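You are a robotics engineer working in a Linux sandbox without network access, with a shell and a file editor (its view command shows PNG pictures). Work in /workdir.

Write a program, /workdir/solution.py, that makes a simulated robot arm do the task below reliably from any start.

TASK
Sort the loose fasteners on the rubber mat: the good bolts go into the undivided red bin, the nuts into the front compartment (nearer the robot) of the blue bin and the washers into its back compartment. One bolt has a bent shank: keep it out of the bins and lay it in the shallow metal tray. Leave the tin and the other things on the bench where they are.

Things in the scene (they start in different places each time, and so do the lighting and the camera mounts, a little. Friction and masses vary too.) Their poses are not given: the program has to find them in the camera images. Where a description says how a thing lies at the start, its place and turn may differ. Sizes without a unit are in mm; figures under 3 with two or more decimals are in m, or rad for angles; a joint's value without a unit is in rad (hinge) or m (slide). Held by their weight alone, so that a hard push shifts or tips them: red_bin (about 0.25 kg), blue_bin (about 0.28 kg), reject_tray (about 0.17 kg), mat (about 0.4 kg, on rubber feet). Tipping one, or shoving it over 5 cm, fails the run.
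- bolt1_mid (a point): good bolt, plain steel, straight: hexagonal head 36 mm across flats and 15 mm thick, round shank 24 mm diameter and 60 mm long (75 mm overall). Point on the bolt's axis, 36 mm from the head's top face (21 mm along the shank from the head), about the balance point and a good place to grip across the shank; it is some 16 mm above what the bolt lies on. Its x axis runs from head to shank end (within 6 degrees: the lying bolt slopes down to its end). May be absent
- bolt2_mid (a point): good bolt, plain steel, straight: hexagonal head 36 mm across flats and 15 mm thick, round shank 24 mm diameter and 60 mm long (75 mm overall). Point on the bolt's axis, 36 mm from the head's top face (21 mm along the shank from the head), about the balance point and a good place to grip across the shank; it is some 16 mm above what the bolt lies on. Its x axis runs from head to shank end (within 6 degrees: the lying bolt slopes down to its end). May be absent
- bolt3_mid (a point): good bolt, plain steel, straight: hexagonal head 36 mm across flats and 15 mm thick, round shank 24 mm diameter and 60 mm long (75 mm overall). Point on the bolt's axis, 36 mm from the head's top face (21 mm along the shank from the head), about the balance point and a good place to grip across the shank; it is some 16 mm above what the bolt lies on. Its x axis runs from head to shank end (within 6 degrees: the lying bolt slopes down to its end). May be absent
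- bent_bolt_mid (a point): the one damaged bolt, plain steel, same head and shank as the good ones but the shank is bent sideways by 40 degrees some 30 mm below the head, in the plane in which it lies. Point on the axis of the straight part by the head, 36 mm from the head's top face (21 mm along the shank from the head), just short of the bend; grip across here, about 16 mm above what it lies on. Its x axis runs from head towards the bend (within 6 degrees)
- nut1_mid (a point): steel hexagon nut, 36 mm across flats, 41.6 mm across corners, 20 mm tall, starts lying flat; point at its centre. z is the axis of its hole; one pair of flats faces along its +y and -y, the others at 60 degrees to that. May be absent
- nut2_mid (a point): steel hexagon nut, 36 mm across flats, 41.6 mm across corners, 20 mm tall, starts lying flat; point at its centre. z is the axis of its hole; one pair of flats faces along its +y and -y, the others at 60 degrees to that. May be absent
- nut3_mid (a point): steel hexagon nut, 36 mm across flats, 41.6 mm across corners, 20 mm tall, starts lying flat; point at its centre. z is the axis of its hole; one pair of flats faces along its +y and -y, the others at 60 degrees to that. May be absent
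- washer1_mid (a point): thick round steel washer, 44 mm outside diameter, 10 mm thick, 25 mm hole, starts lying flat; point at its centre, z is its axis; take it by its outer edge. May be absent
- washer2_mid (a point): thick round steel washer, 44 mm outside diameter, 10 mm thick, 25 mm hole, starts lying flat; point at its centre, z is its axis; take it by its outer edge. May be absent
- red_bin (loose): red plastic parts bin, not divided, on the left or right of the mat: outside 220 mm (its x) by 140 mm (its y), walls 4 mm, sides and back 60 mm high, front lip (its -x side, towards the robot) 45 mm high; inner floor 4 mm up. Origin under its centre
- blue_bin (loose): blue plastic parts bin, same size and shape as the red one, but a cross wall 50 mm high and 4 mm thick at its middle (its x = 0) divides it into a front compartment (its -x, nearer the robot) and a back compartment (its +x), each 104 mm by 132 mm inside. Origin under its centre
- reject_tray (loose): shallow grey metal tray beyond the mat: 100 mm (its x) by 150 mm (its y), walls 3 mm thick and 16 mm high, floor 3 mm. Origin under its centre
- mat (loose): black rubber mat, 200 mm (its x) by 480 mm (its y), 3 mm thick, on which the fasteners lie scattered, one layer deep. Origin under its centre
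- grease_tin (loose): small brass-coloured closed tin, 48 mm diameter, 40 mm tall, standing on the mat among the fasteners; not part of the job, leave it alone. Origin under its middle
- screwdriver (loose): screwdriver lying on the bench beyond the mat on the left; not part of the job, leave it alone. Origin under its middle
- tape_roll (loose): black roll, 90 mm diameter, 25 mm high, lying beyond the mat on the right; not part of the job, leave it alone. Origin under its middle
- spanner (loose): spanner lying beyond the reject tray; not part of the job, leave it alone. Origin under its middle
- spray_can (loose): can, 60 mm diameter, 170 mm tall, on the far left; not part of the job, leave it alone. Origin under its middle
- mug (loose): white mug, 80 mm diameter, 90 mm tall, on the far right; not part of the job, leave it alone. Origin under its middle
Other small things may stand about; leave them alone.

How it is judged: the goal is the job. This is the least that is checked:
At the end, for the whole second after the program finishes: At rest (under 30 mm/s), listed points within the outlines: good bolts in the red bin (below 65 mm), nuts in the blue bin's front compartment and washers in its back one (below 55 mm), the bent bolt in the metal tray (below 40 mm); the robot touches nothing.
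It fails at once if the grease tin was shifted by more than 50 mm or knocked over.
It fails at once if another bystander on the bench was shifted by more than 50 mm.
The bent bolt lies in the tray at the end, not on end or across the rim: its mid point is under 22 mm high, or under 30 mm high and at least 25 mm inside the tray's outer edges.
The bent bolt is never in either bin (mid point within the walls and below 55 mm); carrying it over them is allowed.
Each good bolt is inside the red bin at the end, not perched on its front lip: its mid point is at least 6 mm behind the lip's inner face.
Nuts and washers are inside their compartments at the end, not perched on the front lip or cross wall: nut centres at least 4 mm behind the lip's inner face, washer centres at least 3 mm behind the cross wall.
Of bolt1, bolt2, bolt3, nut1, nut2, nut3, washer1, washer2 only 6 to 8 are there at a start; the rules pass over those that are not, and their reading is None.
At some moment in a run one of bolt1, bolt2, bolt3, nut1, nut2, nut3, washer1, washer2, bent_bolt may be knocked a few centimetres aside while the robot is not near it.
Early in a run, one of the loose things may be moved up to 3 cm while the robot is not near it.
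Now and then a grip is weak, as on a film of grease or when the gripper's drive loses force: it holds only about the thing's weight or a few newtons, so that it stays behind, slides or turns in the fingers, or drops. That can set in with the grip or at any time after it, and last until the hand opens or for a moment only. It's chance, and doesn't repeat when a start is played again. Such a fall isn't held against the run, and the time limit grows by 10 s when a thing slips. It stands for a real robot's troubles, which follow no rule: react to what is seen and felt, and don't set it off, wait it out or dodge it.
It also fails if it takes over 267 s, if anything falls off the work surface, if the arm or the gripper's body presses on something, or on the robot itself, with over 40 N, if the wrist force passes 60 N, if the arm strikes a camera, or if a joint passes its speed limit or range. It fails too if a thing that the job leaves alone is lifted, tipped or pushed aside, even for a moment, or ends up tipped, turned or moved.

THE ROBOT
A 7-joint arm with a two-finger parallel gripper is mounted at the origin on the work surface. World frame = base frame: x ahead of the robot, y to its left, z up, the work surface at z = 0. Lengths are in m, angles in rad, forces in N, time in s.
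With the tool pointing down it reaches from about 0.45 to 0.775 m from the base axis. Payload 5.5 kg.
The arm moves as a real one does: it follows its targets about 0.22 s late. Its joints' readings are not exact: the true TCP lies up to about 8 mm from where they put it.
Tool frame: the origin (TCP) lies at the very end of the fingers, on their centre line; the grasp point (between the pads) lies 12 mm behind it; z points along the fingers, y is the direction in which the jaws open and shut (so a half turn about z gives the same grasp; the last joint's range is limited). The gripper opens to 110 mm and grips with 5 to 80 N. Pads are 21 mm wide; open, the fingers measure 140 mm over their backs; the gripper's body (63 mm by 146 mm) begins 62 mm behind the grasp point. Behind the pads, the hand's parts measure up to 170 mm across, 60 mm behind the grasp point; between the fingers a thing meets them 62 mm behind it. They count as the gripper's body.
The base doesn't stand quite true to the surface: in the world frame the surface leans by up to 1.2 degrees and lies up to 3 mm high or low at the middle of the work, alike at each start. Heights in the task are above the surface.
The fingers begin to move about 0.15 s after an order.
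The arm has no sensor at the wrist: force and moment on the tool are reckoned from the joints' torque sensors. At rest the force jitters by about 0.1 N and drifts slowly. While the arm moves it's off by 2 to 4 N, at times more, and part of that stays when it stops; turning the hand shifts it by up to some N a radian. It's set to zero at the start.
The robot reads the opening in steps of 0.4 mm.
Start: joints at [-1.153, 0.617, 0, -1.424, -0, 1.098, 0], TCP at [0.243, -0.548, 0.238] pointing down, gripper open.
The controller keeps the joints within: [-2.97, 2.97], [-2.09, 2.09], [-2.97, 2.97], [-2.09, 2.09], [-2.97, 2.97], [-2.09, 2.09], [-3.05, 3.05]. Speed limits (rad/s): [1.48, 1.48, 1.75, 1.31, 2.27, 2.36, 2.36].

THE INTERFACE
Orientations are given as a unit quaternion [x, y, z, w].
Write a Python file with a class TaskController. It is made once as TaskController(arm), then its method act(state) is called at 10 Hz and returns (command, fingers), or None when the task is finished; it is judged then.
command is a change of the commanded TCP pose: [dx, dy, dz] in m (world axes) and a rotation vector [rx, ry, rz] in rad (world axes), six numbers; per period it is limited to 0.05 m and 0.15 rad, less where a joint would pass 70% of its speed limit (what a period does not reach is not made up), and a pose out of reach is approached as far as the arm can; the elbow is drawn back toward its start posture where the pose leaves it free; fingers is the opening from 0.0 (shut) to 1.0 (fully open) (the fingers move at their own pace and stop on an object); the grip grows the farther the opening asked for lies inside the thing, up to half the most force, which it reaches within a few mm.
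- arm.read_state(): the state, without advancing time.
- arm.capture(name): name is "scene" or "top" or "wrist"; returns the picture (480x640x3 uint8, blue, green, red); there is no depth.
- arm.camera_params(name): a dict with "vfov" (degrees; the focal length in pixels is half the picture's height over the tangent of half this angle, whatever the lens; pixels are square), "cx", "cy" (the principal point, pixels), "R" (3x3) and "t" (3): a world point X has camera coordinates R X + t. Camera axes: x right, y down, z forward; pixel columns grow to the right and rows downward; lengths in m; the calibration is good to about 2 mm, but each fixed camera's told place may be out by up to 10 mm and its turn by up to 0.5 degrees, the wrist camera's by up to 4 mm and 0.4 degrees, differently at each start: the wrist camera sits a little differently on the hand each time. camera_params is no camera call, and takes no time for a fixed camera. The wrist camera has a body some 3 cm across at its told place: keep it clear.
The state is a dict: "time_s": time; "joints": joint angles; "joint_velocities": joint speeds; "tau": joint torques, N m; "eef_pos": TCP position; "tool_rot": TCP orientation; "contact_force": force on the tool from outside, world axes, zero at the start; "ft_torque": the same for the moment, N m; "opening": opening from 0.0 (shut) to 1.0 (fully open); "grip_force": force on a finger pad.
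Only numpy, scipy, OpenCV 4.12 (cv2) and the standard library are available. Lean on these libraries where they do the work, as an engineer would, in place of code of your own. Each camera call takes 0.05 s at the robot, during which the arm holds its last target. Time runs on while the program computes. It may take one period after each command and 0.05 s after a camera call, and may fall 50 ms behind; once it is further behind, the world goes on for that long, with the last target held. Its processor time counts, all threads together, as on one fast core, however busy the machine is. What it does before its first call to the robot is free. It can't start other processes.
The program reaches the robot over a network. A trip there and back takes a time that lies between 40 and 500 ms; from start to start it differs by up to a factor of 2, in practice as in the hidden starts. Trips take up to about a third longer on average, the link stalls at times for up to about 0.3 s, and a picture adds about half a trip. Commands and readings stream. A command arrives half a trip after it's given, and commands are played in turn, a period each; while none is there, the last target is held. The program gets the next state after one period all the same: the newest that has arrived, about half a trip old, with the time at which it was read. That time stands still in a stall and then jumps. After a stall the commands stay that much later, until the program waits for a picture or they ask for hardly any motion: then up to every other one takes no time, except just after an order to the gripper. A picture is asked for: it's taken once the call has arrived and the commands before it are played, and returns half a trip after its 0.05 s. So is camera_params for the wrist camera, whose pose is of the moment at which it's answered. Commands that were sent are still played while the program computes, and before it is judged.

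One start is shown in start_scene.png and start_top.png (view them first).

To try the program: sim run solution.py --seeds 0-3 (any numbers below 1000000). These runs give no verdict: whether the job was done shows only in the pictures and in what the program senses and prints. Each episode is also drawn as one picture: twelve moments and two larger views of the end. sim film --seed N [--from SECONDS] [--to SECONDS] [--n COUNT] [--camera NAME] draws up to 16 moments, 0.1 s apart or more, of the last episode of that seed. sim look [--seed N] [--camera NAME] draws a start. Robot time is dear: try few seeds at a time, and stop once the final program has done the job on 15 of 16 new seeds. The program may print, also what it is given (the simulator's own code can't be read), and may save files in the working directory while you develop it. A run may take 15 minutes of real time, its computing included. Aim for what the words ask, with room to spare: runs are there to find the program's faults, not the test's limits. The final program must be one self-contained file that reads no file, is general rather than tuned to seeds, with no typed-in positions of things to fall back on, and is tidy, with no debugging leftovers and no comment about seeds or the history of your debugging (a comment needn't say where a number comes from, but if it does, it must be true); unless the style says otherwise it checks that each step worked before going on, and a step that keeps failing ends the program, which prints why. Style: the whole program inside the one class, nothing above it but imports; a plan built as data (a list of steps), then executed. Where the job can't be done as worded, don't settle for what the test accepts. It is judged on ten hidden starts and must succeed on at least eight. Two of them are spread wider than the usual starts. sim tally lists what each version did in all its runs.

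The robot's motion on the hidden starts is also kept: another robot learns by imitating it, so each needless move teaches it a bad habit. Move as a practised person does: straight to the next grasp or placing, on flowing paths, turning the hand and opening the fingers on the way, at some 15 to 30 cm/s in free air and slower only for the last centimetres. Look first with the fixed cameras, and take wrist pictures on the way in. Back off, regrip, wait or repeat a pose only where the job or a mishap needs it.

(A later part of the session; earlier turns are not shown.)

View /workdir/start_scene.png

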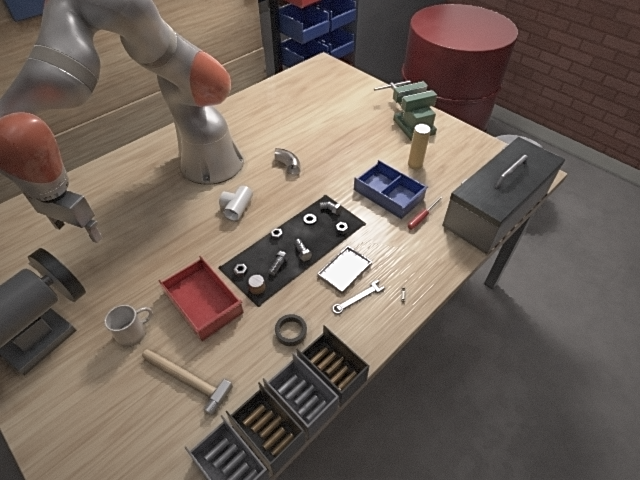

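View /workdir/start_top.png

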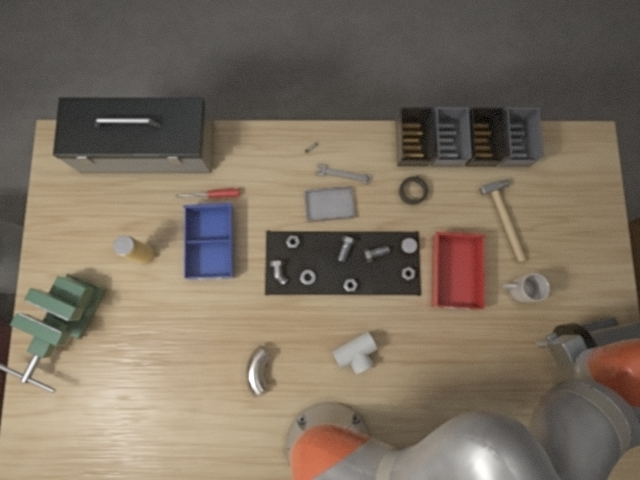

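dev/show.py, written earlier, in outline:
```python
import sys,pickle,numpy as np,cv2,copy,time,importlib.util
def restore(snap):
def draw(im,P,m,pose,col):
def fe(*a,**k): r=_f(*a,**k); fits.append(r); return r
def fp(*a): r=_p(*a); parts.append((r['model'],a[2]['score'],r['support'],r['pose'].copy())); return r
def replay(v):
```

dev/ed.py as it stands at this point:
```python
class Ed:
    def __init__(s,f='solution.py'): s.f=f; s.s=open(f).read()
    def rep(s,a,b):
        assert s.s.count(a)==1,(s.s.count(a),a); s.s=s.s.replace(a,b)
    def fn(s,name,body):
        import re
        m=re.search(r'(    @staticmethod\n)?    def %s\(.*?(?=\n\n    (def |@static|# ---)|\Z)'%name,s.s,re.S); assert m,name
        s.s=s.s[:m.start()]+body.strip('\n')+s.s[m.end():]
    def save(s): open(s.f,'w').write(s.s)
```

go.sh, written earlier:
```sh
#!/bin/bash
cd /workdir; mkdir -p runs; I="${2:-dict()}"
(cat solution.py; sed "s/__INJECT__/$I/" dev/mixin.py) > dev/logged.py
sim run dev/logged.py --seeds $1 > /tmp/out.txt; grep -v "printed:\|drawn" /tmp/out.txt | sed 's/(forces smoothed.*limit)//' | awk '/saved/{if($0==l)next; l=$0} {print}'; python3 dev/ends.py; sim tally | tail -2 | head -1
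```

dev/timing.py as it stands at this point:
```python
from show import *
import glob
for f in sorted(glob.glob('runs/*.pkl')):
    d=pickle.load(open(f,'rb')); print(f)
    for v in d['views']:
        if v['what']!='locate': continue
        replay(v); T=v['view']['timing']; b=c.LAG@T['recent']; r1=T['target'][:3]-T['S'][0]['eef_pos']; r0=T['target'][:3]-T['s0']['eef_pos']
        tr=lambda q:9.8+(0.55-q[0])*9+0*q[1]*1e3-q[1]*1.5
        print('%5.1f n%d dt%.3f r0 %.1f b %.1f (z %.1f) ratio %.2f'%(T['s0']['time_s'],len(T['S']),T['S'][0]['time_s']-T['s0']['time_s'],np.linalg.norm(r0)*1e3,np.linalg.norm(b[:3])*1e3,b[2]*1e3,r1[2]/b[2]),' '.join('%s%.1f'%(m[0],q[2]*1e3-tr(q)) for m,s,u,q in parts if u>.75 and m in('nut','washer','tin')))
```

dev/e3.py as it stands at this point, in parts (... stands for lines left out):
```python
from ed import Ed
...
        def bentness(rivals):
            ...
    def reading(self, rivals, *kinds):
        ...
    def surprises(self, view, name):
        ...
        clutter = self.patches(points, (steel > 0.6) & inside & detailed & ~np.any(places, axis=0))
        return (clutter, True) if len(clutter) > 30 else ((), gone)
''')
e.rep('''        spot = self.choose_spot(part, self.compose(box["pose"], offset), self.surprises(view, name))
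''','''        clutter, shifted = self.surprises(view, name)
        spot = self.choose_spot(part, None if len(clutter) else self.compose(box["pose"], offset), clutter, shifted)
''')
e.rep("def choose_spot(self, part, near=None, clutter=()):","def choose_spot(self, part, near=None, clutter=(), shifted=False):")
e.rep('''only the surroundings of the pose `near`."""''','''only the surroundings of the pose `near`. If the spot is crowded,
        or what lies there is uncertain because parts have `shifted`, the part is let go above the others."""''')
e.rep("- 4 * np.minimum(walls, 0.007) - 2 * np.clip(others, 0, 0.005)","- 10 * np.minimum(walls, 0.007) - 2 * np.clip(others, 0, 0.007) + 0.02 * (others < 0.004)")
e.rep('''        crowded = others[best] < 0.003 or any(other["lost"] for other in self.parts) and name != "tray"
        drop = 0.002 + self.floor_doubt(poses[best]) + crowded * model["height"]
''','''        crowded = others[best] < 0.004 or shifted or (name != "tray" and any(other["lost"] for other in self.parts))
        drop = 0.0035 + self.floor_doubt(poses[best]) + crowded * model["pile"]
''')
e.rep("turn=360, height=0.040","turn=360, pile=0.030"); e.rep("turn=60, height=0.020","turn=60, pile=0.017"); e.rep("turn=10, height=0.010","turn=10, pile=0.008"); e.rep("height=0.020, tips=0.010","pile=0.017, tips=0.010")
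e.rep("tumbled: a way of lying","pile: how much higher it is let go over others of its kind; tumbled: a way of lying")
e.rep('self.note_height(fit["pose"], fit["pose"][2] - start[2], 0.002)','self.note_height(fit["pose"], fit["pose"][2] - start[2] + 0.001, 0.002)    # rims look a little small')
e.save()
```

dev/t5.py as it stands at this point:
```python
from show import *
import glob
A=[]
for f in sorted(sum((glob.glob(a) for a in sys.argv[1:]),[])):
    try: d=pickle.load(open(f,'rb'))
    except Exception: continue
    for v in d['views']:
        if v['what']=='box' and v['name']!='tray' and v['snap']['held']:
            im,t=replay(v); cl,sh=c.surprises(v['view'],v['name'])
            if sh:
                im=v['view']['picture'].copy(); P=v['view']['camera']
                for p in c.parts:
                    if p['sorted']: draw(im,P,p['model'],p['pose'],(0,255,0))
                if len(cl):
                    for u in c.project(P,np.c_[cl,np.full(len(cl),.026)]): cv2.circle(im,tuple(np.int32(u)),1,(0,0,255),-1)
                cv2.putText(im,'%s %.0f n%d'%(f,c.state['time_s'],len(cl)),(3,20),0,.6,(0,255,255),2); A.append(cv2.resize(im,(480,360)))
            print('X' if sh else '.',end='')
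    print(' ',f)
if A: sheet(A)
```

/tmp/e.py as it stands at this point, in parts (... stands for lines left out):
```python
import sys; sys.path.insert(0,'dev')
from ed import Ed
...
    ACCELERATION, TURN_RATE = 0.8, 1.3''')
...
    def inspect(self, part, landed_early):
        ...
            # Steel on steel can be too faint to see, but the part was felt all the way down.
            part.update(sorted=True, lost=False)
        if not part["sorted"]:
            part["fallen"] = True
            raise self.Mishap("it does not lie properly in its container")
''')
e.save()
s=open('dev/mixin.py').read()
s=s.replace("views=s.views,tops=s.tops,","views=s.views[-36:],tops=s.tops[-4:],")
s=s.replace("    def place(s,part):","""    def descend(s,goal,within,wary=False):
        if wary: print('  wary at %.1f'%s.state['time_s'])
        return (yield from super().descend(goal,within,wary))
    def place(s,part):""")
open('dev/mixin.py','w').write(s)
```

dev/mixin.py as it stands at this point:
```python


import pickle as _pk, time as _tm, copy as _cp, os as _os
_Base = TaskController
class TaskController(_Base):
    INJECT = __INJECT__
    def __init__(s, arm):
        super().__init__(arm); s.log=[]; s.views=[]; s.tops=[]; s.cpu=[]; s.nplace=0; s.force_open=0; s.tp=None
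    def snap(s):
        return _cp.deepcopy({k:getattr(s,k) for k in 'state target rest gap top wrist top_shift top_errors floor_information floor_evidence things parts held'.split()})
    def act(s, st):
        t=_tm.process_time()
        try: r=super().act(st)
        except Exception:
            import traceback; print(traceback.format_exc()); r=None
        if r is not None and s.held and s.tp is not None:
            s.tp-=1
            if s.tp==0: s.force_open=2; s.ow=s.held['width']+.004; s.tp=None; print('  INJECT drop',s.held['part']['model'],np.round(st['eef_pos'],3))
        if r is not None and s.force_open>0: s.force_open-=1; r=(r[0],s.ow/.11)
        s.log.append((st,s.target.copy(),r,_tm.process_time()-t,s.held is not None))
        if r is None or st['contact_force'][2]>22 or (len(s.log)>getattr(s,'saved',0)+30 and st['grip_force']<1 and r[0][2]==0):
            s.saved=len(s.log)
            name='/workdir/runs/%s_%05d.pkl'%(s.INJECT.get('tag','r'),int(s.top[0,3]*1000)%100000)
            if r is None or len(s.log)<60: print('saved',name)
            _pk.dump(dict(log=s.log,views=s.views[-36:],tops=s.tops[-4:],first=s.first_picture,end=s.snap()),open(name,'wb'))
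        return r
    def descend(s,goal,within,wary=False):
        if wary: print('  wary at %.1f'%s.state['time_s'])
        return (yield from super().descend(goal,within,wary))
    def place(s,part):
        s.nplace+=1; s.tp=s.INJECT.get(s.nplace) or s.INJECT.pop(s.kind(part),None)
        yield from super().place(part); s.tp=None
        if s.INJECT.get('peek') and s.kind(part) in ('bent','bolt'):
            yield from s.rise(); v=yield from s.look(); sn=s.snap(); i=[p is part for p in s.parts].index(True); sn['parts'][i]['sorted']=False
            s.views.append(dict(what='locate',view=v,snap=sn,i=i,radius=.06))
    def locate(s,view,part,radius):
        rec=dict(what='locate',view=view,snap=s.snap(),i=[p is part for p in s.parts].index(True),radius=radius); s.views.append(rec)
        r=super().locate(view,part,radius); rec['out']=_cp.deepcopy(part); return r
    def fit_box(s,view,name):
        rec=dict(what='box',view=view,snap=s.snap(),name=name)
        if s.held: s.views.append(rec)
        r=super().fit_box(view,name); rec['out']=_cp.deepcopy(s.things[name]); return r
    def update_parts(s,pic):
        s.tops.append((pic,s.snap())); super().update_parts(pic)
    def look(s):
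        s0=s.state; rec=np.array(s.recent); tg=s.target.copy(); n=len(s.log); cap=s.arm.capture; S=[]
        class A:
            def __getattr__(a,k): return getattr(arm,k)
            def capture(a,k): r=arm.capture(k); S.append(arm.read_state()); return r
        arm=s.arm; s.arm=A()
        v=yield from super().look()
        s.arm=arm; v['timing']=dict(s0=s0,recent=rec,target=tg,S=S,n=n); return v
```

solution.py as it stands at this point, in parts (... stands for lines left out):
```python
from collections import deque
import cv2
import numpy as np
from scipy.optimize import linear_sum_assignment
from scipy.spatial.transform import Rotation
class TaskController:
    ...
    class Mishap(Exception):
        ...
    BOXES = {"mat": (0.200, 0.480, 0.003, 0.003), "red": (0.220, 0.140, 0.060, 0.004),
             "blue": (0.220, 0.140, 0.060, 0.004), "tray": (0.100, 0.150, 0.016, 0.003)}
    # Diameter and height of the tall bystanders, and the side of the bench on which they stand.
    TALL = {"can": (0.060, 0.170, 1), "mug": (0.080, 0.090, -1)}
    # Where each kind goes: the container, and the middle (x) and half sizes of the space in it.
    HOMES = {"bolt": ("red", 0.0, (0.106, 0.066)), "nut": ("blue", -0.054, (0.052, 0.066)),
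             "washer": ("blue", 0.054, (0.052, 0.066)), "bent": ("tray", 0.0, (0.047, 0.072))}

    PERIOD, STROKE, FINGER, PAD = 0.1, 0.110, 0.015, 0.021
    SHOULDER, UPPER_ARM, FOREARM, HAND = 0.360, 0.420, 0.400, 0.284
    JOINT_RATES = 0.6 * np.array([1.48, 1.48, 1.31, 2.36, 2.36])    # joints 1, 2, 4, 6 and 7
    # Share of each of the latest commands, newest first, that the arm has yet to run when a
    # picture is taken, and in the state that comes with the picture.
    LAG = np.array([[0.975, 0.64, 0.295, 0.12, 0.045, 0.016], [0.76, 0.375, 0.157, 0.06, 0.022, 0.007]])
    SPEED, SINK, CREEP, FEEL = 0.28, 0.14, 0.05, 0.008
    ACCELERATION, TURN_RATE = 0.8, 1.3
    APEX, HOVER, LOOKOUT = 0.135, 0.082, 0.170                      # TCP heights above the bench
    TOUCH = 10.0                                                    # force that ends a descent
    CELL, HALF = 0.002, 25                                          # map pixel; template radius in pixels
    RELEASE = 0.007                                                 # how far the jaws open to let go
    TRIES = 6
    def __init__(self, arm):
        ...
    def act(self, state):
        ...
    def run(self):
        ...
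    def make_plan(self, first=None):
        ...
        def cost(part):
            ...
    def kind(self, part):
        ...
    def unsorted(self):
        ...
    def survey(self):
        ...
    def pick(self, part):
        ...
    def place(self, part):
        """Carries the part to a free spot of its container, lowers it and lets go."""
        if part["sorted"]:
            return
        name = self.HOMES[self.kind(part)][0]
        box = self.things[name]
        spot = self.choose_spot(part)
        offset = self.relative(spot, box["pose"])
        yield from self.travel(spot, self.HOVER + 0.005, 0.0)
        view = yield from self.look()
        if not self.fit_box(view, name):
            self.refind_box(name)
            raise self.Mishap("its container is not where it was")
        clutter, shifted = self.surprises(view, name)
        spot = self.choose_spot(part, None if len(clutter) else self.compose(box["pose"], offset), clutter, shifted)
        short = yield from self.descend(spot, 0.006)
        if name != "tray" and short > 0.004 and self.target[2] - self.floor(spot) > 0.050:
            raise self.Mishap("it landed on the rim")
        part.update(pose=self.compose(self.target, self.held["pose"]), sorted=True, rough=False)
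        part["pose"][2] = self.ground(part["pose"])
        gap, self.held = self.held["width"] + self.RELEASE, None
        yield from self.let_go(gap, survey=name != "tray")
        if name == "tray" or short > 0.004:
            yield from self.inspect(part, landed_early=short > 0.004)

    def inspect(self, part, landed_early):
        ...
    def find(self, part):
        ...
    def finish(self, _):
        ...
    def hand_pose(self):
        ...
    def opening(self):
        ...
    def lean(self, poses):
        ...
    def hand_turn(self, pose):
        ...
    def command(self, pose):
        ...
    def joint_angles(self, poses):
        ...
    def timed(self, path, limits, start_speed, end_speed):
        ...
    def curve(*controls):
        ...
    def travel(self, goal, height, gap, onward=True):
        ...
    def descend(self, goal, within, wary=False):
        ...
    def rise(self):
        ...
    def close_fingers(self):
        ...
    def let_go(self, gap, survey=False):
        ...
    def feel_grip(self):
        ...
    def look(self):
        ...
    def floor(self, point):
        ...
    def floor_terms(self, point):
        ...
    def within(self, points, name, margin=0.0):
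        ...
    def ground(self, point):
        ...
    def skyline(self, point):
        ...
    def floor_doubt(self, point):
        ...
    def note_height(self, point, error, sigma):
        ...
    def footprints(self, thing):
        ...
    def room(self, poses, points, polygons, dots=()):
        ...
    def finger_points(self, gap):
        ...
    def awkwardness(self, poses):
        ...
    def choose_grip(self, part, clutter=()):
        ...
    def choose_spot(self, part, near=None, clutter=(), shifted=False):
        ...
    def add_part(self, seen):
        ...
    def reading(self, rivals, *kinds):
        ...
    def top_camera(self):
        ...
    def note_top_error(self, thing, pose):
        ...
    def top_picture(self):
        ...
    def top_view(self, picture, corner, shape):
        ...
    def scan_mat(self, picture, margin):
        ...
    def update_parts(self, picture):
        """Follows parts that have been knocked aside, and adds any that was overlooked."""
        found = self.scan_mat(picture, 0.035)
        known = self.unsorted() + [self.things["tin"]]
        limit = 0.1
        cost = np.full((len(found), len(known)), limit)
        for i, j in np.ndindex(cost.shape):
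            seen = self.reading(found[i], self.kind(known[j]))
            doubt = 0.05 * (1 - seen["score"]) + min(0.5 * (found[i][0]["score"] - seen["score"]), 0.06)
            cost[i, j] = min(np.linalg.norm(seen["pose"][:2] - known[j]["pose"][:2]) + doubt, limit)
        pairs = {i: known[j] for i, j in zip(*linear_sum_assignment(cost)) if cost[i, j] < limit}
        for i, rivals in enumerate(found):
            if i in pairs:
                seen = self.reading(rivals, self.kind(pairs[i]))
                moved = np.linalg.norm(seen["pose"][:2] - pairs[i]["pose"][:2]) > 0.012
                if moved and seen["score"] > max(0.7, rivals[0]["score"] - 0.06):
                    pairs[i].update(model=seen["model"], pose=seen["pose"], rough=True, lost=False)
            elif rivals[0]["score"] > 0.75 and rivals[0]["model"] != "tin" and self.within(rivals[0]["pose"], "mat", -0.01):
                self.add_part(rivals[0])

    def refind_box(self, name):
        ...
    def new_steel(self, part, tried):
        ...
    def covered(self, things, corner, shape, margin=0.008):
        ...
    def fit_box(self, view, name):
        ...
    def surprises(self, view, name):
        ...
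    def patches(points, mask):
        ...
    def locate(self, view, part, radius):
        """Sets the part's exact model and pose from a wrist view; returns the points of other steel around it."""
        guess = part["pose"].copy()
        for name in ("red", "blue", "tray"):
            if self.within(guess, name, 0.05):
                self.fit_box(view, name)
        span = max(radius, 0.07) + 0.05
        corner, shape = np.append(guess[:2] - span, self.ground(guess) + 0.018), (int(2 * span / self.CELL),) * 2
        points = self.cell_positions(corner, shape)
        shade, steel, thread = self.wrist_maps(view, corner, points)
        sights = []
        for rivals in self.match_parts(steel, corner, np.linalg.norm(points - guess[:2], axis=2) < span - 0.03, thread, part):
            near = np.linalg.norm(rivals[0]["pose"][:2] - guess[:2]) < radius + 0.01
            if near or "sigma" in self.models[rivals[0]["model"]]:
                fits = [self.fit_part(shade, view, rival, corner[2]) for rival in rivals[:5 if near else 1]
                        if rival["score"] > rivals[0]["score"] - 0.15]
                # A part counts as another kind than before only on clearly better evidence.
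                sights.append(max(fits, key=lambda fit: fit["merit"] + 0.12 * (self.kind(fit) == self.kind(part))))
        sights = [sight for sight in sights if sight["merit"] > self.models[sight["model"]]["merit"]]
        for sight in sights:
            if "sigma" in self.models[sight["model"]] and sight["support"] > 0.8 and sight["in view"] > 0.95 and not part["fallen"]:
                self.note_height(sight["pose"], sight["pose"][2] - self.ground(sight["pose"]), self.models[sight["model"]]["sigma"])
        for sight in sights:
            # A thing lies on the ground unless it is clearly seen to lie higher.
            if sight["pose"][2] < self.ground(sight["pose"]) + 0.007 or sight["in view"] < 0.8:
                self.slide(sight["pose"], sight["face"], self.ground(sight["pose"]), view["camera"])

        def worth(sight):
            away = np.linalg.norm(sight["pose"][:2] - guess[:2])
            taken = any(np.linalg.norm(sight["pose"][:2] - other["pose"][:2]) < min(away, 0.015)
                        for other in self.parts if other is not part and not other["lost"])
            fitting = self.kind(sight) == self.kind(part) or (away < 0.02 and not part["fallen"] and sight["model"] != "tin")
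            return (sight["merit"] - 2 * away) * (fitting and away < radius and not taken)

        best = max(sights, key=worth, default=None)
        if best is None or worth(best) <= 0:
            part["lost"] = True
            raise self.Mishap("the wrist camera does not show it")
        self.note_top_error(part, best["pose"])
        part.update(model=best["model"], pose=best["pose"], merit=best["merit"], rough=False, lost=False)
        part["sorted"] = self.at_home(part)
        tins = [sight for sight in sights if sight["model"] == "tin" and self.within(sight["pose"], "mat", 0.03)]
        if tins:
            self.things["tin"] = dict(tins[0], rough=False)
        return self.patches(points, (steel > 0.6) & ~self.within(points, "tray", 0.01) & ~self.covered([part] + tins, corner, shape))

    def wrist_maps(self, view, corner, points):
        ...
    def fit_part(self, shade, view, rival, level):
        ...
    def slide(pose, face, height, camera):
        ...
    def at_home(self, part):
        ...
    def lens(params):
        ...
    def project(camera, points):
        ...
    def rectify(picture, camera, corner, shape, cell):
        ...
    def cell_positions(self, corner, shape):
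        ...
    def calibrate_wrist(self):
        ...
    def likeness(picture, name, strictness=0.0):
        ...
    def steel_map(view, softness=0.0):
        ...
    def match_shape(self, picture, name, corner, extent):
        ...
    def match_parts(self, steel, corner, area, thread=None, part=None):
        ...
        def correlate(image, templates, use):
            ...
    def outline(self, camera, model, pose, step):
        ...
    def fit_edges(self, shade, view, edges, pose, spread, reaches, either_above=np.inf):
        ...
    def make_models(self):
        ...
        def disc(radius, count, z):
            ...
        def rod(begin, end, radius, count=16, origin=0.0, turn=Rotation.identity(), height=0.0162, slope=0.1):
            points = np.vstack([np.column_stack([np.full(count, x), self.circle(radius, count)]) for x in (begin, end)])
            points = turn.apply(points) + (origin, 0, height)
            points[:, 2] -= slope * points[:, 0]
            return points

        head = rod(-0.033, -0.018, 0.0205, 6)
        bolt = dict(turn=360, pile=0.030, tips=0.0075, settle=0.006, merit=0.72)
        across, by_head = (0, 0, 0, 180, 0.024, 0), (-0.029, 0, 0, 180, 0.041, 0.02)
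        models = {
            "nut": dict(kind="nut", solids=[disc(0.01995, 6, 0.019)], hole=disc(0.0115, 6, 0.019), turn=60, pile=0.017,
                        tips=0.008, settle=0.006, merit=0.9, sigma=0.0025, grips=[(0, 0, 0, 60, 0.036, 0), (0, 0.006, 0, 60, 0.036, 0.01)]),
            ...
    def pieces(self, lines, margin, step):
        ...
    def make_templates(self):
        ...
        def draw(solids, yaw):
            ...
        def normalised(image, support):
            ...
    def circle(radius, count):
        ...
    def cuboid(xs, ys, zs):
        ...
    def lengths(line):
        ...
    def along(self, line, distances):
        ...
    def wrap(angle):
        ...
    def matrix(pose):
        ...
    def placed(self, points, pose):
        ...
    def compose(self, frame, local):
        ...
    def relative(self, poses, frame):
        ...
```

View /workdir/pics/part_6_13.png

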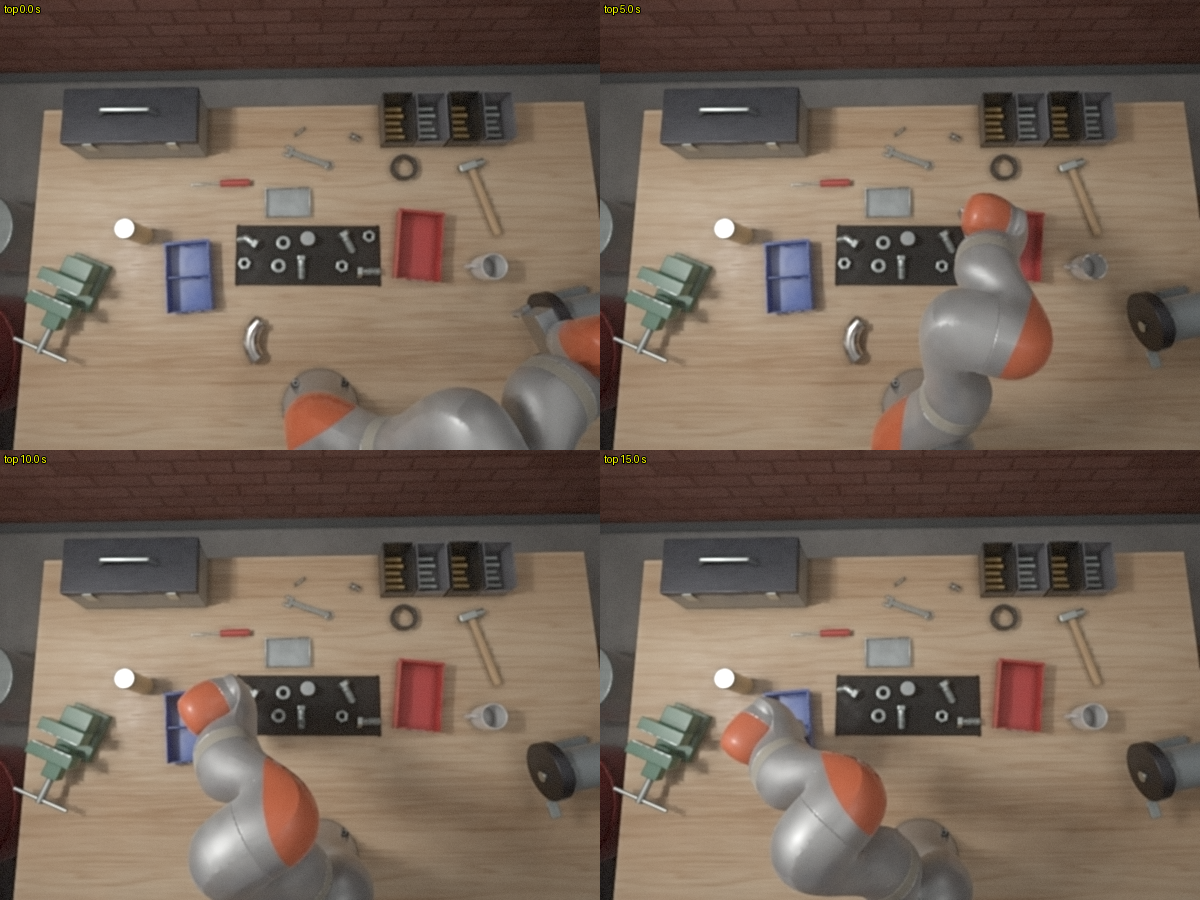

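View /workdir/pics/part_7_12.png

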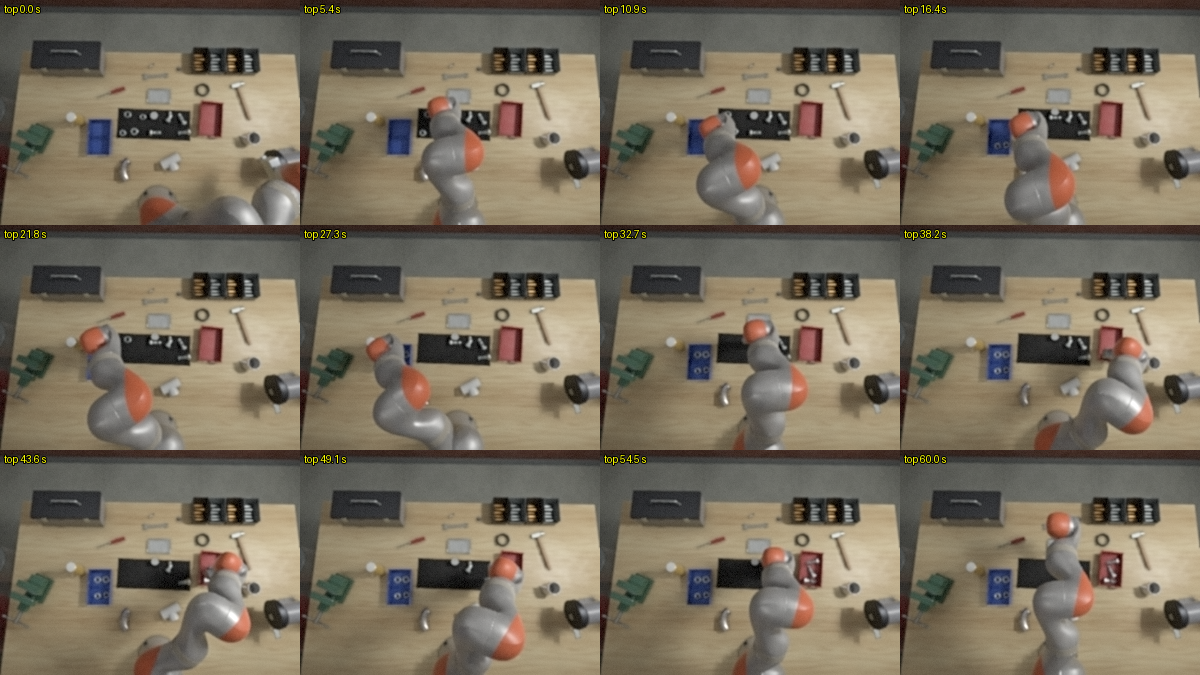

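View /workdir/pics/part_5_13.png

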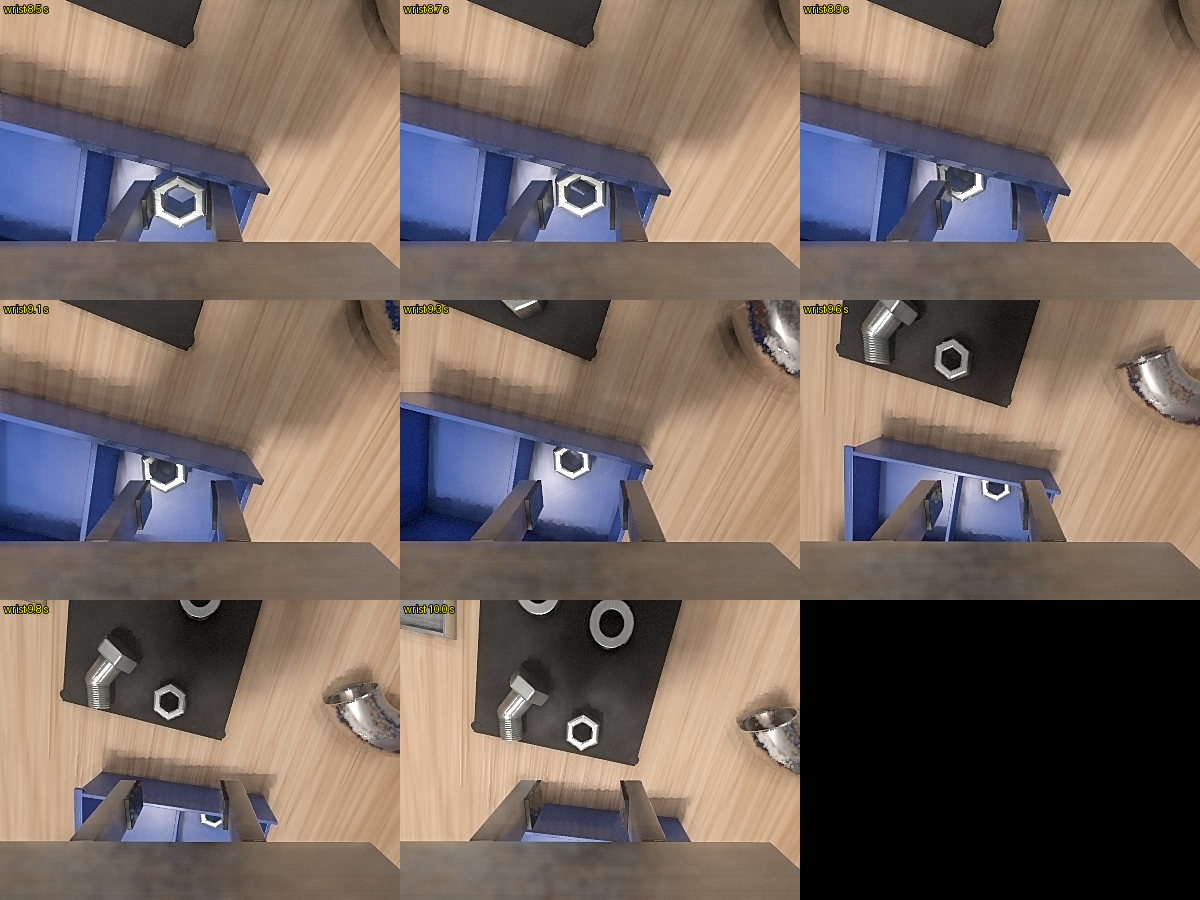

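```bash
cd /workdir && export OPENBLAS_NUM_THREADS=1; cat > dev/moved.py <<'E'
from show import *
import glob
A=[]
for f in sorted(glob.glob(sys.argv[1])):
    d=pickle.load(open(f,'rb')); a=d['first']
    print(f,[(round(v['snap']['state']['time_s']),np.round(v['snap']['things']['tin']['pose'][:2]*1e3).astype(int).tolist()) for v in d['views'][::2]])
    for b,sn in (d['tops'][0],d['tops'][-1]):
        x=np.dstack([a[...,1],b[...,1],b[...,1]])[110:380,60:600].copy(); cv2.putText(x,'%s %.0f'%(f[-9:-4],sn['state']['time_s']),(3,20),0,.6,(0,255,255),2); A.append(x)
sheet(A,n=4)
E
python3 dev/moved.py 'runs/*.pkl'; cp pics/a.png pics/b.png; python3 dev/show.py runs/r_38627.pkl 25 36
```

View /workdir/pics/b.png

View /workdir/pics/a.png

```text
runs/r_38627.pkl [(4, [558, 35]), (10, [555, 34]), (16, [582, 31]), (22, [582, 30]), (30, [582, 31]), (32, [580, 28]), (39, [582, 29]), (47, [582, 29]), (53, [582, 29]), (59, [582, 29])]
runs/r_42196.pkl [(3, [558, 247]), (10, [558, 241]), (17, [557, 241]), (24, [558, 241]), (32, [557, 243]), (40, [558, 242]), (47, [558, 243]), (53, [558, 243])]
runs/r_47076.pkl [(4, [573, -92]), (11, [575, -87]), (18, [572, -86]), (26, [570, -87]), (34, [571, -87]), (43, [572, -87]), (53, [571, -87]), (58, [570, -87])]
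runs/r_54362.pkl [(3, [544, 39]), (10, [536, 38])]
```

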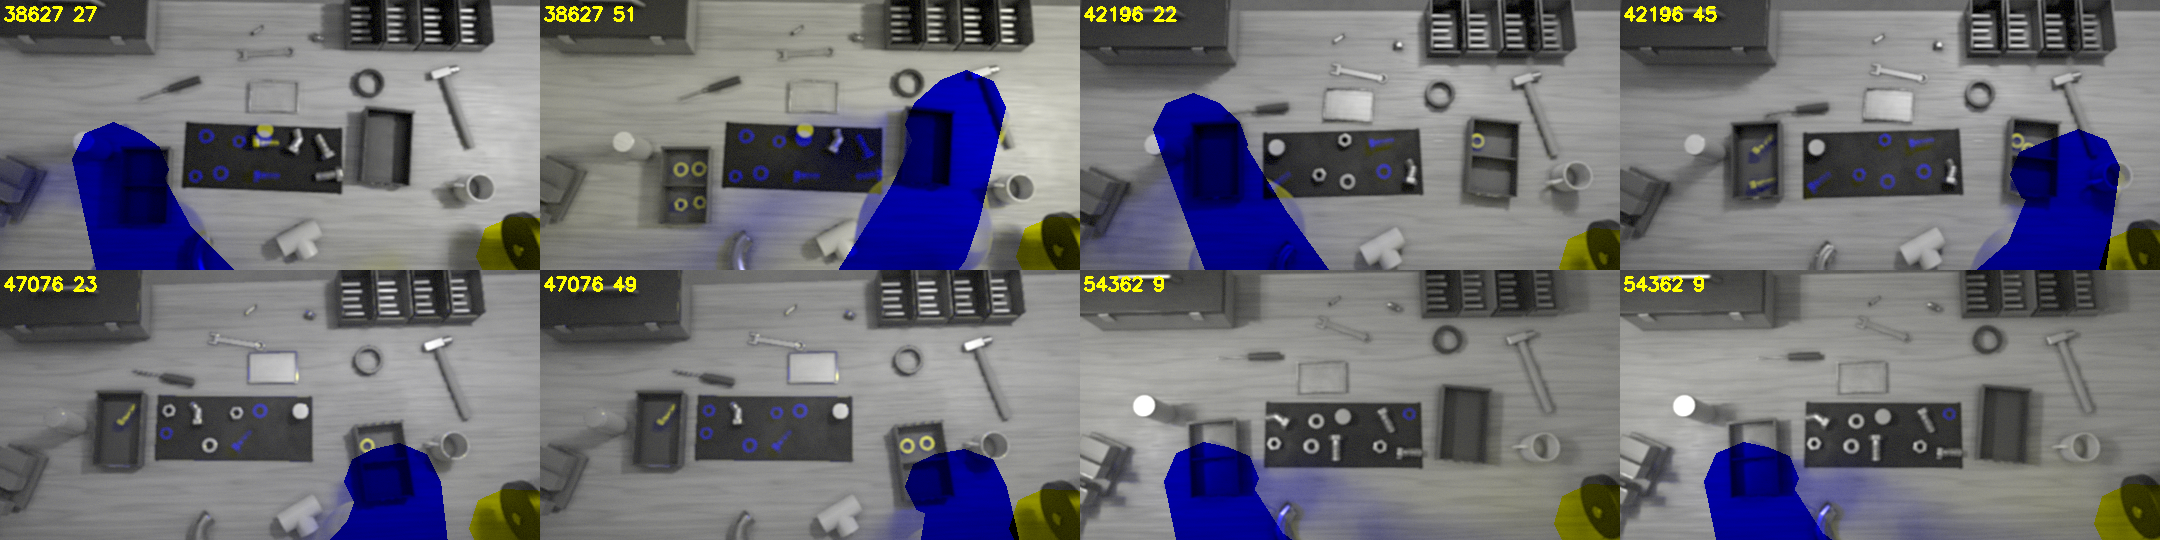

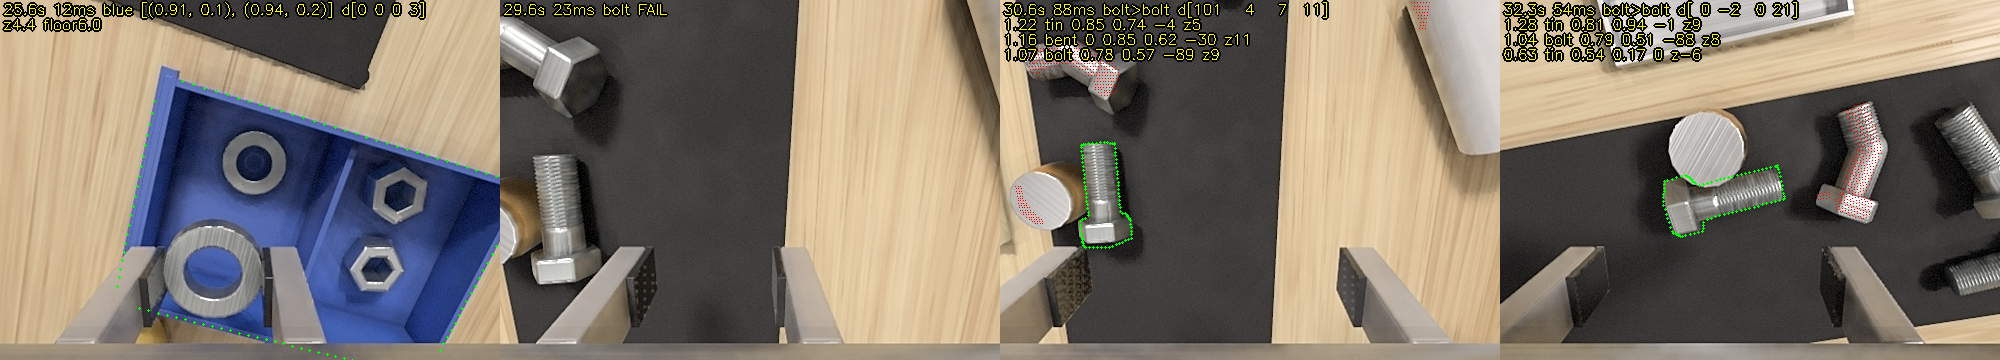

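```bash
cd /workdir && export OPENBLAS_NUM_THREADS=1; cat > /tmp/e.py <<'E'
import sys,re; sys.path.insert(0,'dev')
from ed import Ed
e=Ed()
e.rep('limit = 0.1\n','limit = 0.13\n')
e.fn('choose_spot','''
    def choose_spot(self, part, near=None, clutter=()):
        """The hand pose for letting go, clear of the walls and of earlier parts, and the room left to those.

        The whole space is searched, or only the surroundings of the pose `near`."""
        name, middle, half = self.HOMES[self.kind(part)]
        model, space = self.models[part["model"]], self.compose(self.things[name]["pose"], (middle, 0, 0, 0))
        if near is None:
            axes = (np.linspace(-reach, reach, 2 * int(reach / 0.007) + 3) for reach in np.subtract(half, 0.028))
            grid, step = self.placed(self.cuboid(*axes, [0]), space), np.radians(15)
            yaws = space[3] + step * (np.arange(-7, 8) + np.round((self.target[3] - space[3]) / step))
        else:
            steps = np.linspace(-0.009, 0.009, 7)
            grid, yaws = self.cuboid(steps, steps, [0]) + near[:3], near[3] + np.array([-0.1, 0, 0.1])
        poses = np.column_stack([np.repeat(grid, len(yaws), 0), np.tile(yaws, len(grid))])
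        fingers, load = self.finger_points(self.held["width"] + self.RELEASE), []
        for solid in model["solids"]:
            ring = cv2.convexHull(np.float32(self.placed(solid, self.held["pose"])[:, :2]))[:, 0]
            closed = np.vstack([ring, ring[:1]])
            load += [ring.mean(0), ring[::max(1, len(ring) // 8)],
                     self.along(closed, np.arange(0, self.lengths(closed)[-1], 0.011))]
        load = np.vstack(load)
        outside = [self.placed(self.cuboid(xs, ys, [0]), space)[:, :2] for side in (1, -1) for xs, ys in (
            ((side * half[0], side * 0.2), (-0.2, 0.2)), ((-0.2, 0.2), (side * half[1], side * 0.2)))]
        earlier = [other for other in self.parts if other["sorted"] and self.kind(other) == self.kind(part)]
        taken = [polygon for other in earlier for polygon in self.footprints(other)]
        # The fingertips stay above nuts and washers that lie flat, so they need less room from them.
        above = self.THICKNESS.get(self.kind(part), 0) * bool(earlier)
        walls = self.room(poses, np.vstack([fingers, load]), outside)
        others = np.minimum(self.room(poses, load, taken, clutter),
                            self.room(poses, fingers, taken, clutter) + 0.008 * bool(above))
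        cost = self.awkwardness(poses) - 10 * np.minimum(walls, 0.007) - 2 * np.clip(others, 0, 0.009)
        cost += 0.02 * (others < 0.004)
        if near is not None:
            cost += 0.2 * np.linalg.norm((poses - near)[:, :2], axis=1)
        elif sum(self.kind(other) == self.kind(part) for other in self.unsorted()) > 1:
            # Fill the space from one end, to leave room for the parts to come.
            end = 1 if name == "red" else np.sign(space[1])
            cost += 0.2 * end * self.relative(poses, space)[:, np.argmax(half)]
        else:
            cost -= 0.25 * np.minimum(np.minimum(walls, others), 0.022)
        best = cost.argmin()
        tips = max(0.0035 + self.floor_doubt(poses[best]) - self.held["pose"][2], above + 0.001)
        poses[best, 2] = self.floor(poses[best]) + self.BOXES[name][3] + tips
        return poses[best], others[best]
''')
e.rep('''        spot = self.choose_spot(part)
''','''        spot, _ = self.choose_spot(part)
''')
e.rep('''        clutter, shifted = self.surprises(view, name)
        spot = self.choose_spot(part, None if len(clutter) else self.compose(box["pose"], offset), clutter, shifted)
        short = yield from self.descend(spot, 0.006)
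''','''        clutter, unsettled = self.surprises(view, part)
        spot, room = self.choose_spot(part, None if len(clutter) else self.compose(box["pose"], offset), clutter)
        short = yield from self.descend(spot, 0.006, wary=unsettled or room < 0.003)
''')
e.rep('''sorted=True, rough=False)
''','''sorted=True, rough=False, fallen=False)
''')
e.fn('surprises','''
    def surprises(self, view, part):
        """Points of steel in a part's bin where nothing was put, and whether it is unclear what lies there."""
        name, middle, half = self.HOMES[self.kind(part)]
        if name == "tray":
            return (), False
        box = self.things[name]["pose"]
        corner, shape = np.append(box[:2] - 0.14, self.floor(box) + 0.022), (140, 140)
        shown = np.maximum(view["picture"], 1) * (1 - view["hidden"][..., None])
        flat = self.rectify(shown, view["camera"], corner, shape, self.CELL)
        points, steel = self.cell_positions(corner, shape), self.steel_map(flat)
        inside = (np.abs(self.relative(points, box) - (middle, 0)) < np.subtract(half, 0.004)).all(-1)
        inside &= cv2.erode(flat.max(2), np.ones((5, 5))) > 0
        earlier = [other for other in self.parts if other["sorted"] and self.kind(other) == self.kind(part)]
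        places = [self.covered([other], corner, shape) for other in earlier]
        strange = (steel > 0.6) & inside & ~np.any(places, axis=0)
        if len(self.patches(points, strange)) > 30:
            around = cv2.dilate(np.uint8(strange), np.ones((15, 15))) > 0
            ringed_or_long = (rivals[0] for rivals in self.match_parts(steel, corner, around) if rivals[0]["model"] != "tin")
            if any(seen["score"] > 0.62 for seen in ringed_or_long):        # as glare is not
                return self.patches(points, strange), True
        gone = any((place & inside).sum() > 0.8 * place.sum() and steel[place].mean() < 0.03 for place in places)
        return (), gone or any(other["fallen"] for other in earlier) or any(other["lost"] for other in self.parts)
''')
e.rep('''    PERIOD, STROKE''','''    THICKNESS = {"nut": 0.020, "washer": 0.010}

    PERIOD, STROKE''')
e.s=re.sub(r',? pile=0\.\d+','',e.s)
e.rep('tips=0.008, settle=0.006, merit=0.9','tips=0.0115, settle=0.004, merit=0.9')
e.save()
E
python3 /tmp/e.py; grep -n "pile\|tips=" solution.py; sed -i "s/cl,sh=c.surprises(v\['view'\],v\['name'\])/cl,sh=c.surprises(v['view'],c.held['part'])/" dev/t5.py
sed -i "s/^A=\[\]/A=[]; mp=c.match_parts\ndef m2(*a):\n    r=mp(*a); print([(x[0]['model'],round(float(x[0]['score']),2)) for x in r],end=''); return r\nc.match_parts=m2/" dev/t5.py
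```

```text
1037:        pile: how much higher it is let go over others of its kind; tumbled: a way of lying that only comes from a fall or a knock."""
1048:        bolt = dict(turn=360, tips=0.0075, settle=0.006, merit=0.72)
1052:                        tips=0.0115, settle=0.004, merit=0.9, sigma=0.0025, grips=[(0, 0, 0, 60, 0.036, 0), (0, 0.006, 0, 60, 0.036, 0.01)]),
1054:                           tips=0.0046, settle=0.002, merit=0.9, sigma=0.0013, grips=[(0, 0, 0, 5, 0.044, 0)]),
1066:               , tips=0.010, settle=0.006, merit=0.85, grips=[(0, 0, 90, 180, thickness, 0)], tumbled=True)
```

```bash
cd /workdir && export OPENBLAS_NUM_THREADS=1; cat > /tmp/e.py <<'E'
import sys,re; sys.path.insert(0,'dev')
from ed import Ed
e=Ed()
e.rep("               , tips=0.010","                tips=0.010")
e.rep('rough=False, fallen=False)','rough=False, fallen="on edge" in part["model"])')
e.save()
E
python3 /tmp/e.py; python3 dev/t5.py 'runs/*.pkl' 'old/*.pkl' 'inj/*.pkl'
```

```text
[('bent 0', 0.72), ('tin', 0.67)]X.[('bolt', 0.7)]XXXX..  inj/r_27743.pkl
....  inj/r_36208.pkl
....X  inj/r_52952.pkl
....[('nut', 0.87), ('bent 0', 0.45)]XX  old/r_10274.pkl
......  old/r_25531.pkl
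......  old/r_38266.pkl
........  old/r_38434.pkl
......  old/r_39965.pkl
......  old/r_43063.pkl
.......  runs/r_38627.pkl
......  runs/r_42196.pkl
......  runs/r_47076.pkl
[('bent 0', 0.61), ('bolt', 0.48)].  runs/r_54362.pkl
```

```bash
cd /workdir && export OPENBLAS_NUM_THREADS=1; cat > /tmp/e.py <<'E'
import sys,re; sys.path.insert(0,'dev')
from ed import Ed
e=Ed()
e.rep('''        earlier = [other for other in self.parts if other["sorted"] and self.kind(other) == self.kind(part)]
        taken''','''        earlier = self.company(part)
        taken''')
e.rep('''    def choose_spot(self''','''    def in_space(self, points, kind, margin):
        """Which points lie in the space meant for this kind, or within `margin` of it."""
        name, middle, half = self.HOMES[kind]
        local = self.relative(points, self.things[name]["pose"])[..., :2]
        return (np.abs(local - (middle, 0)) < np.add(half, margin)).all(-1)

    def company(self, part):
        """The other parts that lie where this one is to go."""
        return [other for other in self.parts
                if other is not part and not other["lost"] and self.in_space(other["pose"], self.kind(part), 0.0)]

    def choose_spot(self''')
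e.fn('surprises','''
    def surprises(self, view, part):
        """Points of steel where a part is to go and none was put, and whether it is unclear what lies there."""
        earlier, any_lost = self.company(part), any(other["lost"] for other in self.parts)
        if self.kind(part) == "bent" or not (earlier or any_lost):
            return (), False
        box = self.things[self.HOMES[self.kind(part)][0]]["pose"]
        corner, shape = np.append(box[:2] - 0.14, self.floor(box) + 0.022), (140, 140)
        shown = np.maximum(view["picture"], 1) * (1 - view["hidden"][..., None])
        flat = self.rectify(shown, view["camera"], corner, shape, self.CELL)
        points, steel = self.cell_positions(corner, shape), self.steel_map(flat)
        inside = self.in_space(points, self.kind(part), -0.004) & (cv2.erode(flat.max(2), np.ones((5, 5))) > 0)
        places = [self.covered([other], corner, shape) for other in earlier]
        strange = (steel > 0.6) & inside & ~np.any(places, axis=0)
        if len(self.patches(points, strange)) > 30:
            # Glare looks like steel too, but has no part's shape.
            found = self.match_parts(steel, corner, cv2.dilate(np.uint8(strange), np.ones((15, 15))) > 0)
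            if any(self.reading(rivals, "bolt", "nut", "washer")["score"] > 0.65 for rivals in found):
                return self.patches(points, strange), True
        gone = any((place & inside).sum() > 0.8 * place.sum() and steel[place].mean() < 0.03 for place in places)
        return (), gone or any_lost or any(other["fallen"] for other in earlier)
''')
e.fn('at_home','')
e.s=e.s.replace('\n\n\n\n','\n\n')
e.rep('part["sorted"] = self.at_home(part)','part["sorted"] = self.in_space(np.vstack(self.footprints(part)), self.kind(part), 0.005).all()')
e.save()
s=open('dev/mixin.py').read()
s=s.replace("        if wary: print","        s.dump()\n        if wary: print")
s=s.replace("""            name='/workdir/runs/%s_%05d.pkl'%(s.INJECT.get('tag','r'),int(s.top[0,3]*1000)%100000)
            if r is None or len(s.log)<60: print('saved',name)
            _pk.dump(dict(log=s.log,views=s.views[-36:],tops=s.tops[-4:],first=s.first_picture,end=s.snap()),open(name,'wb'))
        return r
""","""            s.dump(r is None)
        return r
    def dump(s,last=False):
        name='/workdir/runs/%s_%05d.pkl'%(s.INJECT.get('tag','r'),int(s.top[0,3]*1000)%100000)
        if not hasattr(s,'said'): s.said=1; print('saved',name)
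        _pk.dump(dict(log=s.log,views=s.views[-36 if last else -5:],tops=s.tops[-4 if last else -1:],first=s.first_picture,end=s.snap()),open(name,'wb'))
""")
open('dev/mixin.py','w').write(s)
E
python3 /tmp/e.py; python3 dev/t5.py 'runs/*.pkl' 'inj/*.pkl' old/r_10274.pkl; mv runs/*.pkl old/; dev/go.sh 13,16,17,18
```

View /workdir/pics/ends.png

```text
..[('bolt', 0.7)]XXXX..  inj/r_27743.pkl
....  inj/r_36208.pkl
....X  inj/r_52952.pkl
....[('nut', 0.87), ('bent 0', 0.45)]XX  old/r_10274.pkl
.......  runs/r_38627.pkl
......  runs/r_42196.pkl
......  runs/r_47076.pkl
.  runs/r_54362.pkl
seed 13: ran (72.03 s, 1.05 s of it while the program computed)
  peaks : {'wrist_N': 7.62, 'joint_speed': 0.51}
    saved /workdir/runs/r_54362.pkl
      wary at 50.9
    Done: 9 parts sorted.
seed 16: ran (60.02 s, 0.73 s of it while the program computed)
  peaks : {'wrist_N': 11.13, 'joint_speed': 0.52}
    saved /workdir/runs/r_10590.pkl
    39.1 s, place bolt: it slipped from the fingers.
    Done: 8 parts sorted.
seed 17: ran (53.81 s, 0.8 s of it while the program computed)
  peaks : {'wrist_N': 38.52, 'joint_speed': 0.51}
    saved /workdir/runs/r_36486.pkl
    39.6 s, pick bolt: the fingers closed to 39 mm.
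    42.1 s, pick bolt: the fingers closed to 39 mm.
    44.5 s, pick bolt: the fingers closed to 39 mm.
    46.9 s, pick bolt: the fingers closed to 39 mm.
    49.5 s, pick bolt: the fingers closed to 39 mm.
    51.9 s, pick bolt: the fingers closed to 39 mm.
    Stopped: this bolt failed 6 times.
seed 18: ran (59.2 s, 0.87 s of it while the program computed)
  peaks : {'wrist_N': 10.42, 'joint_speed': 0.56}
    saved /workdir/runs/r_43530.pkl
    43.5 s, place bolt: it slipped from the fingers.
    Done: 7 parts sorted.
4 run
version 11, dev/logged.py: 4 runs, on seeds 13,16-18; peak wrist force 38 N, highest fall 5 mm, largest shift of a thing to be left alone 0 mm
```

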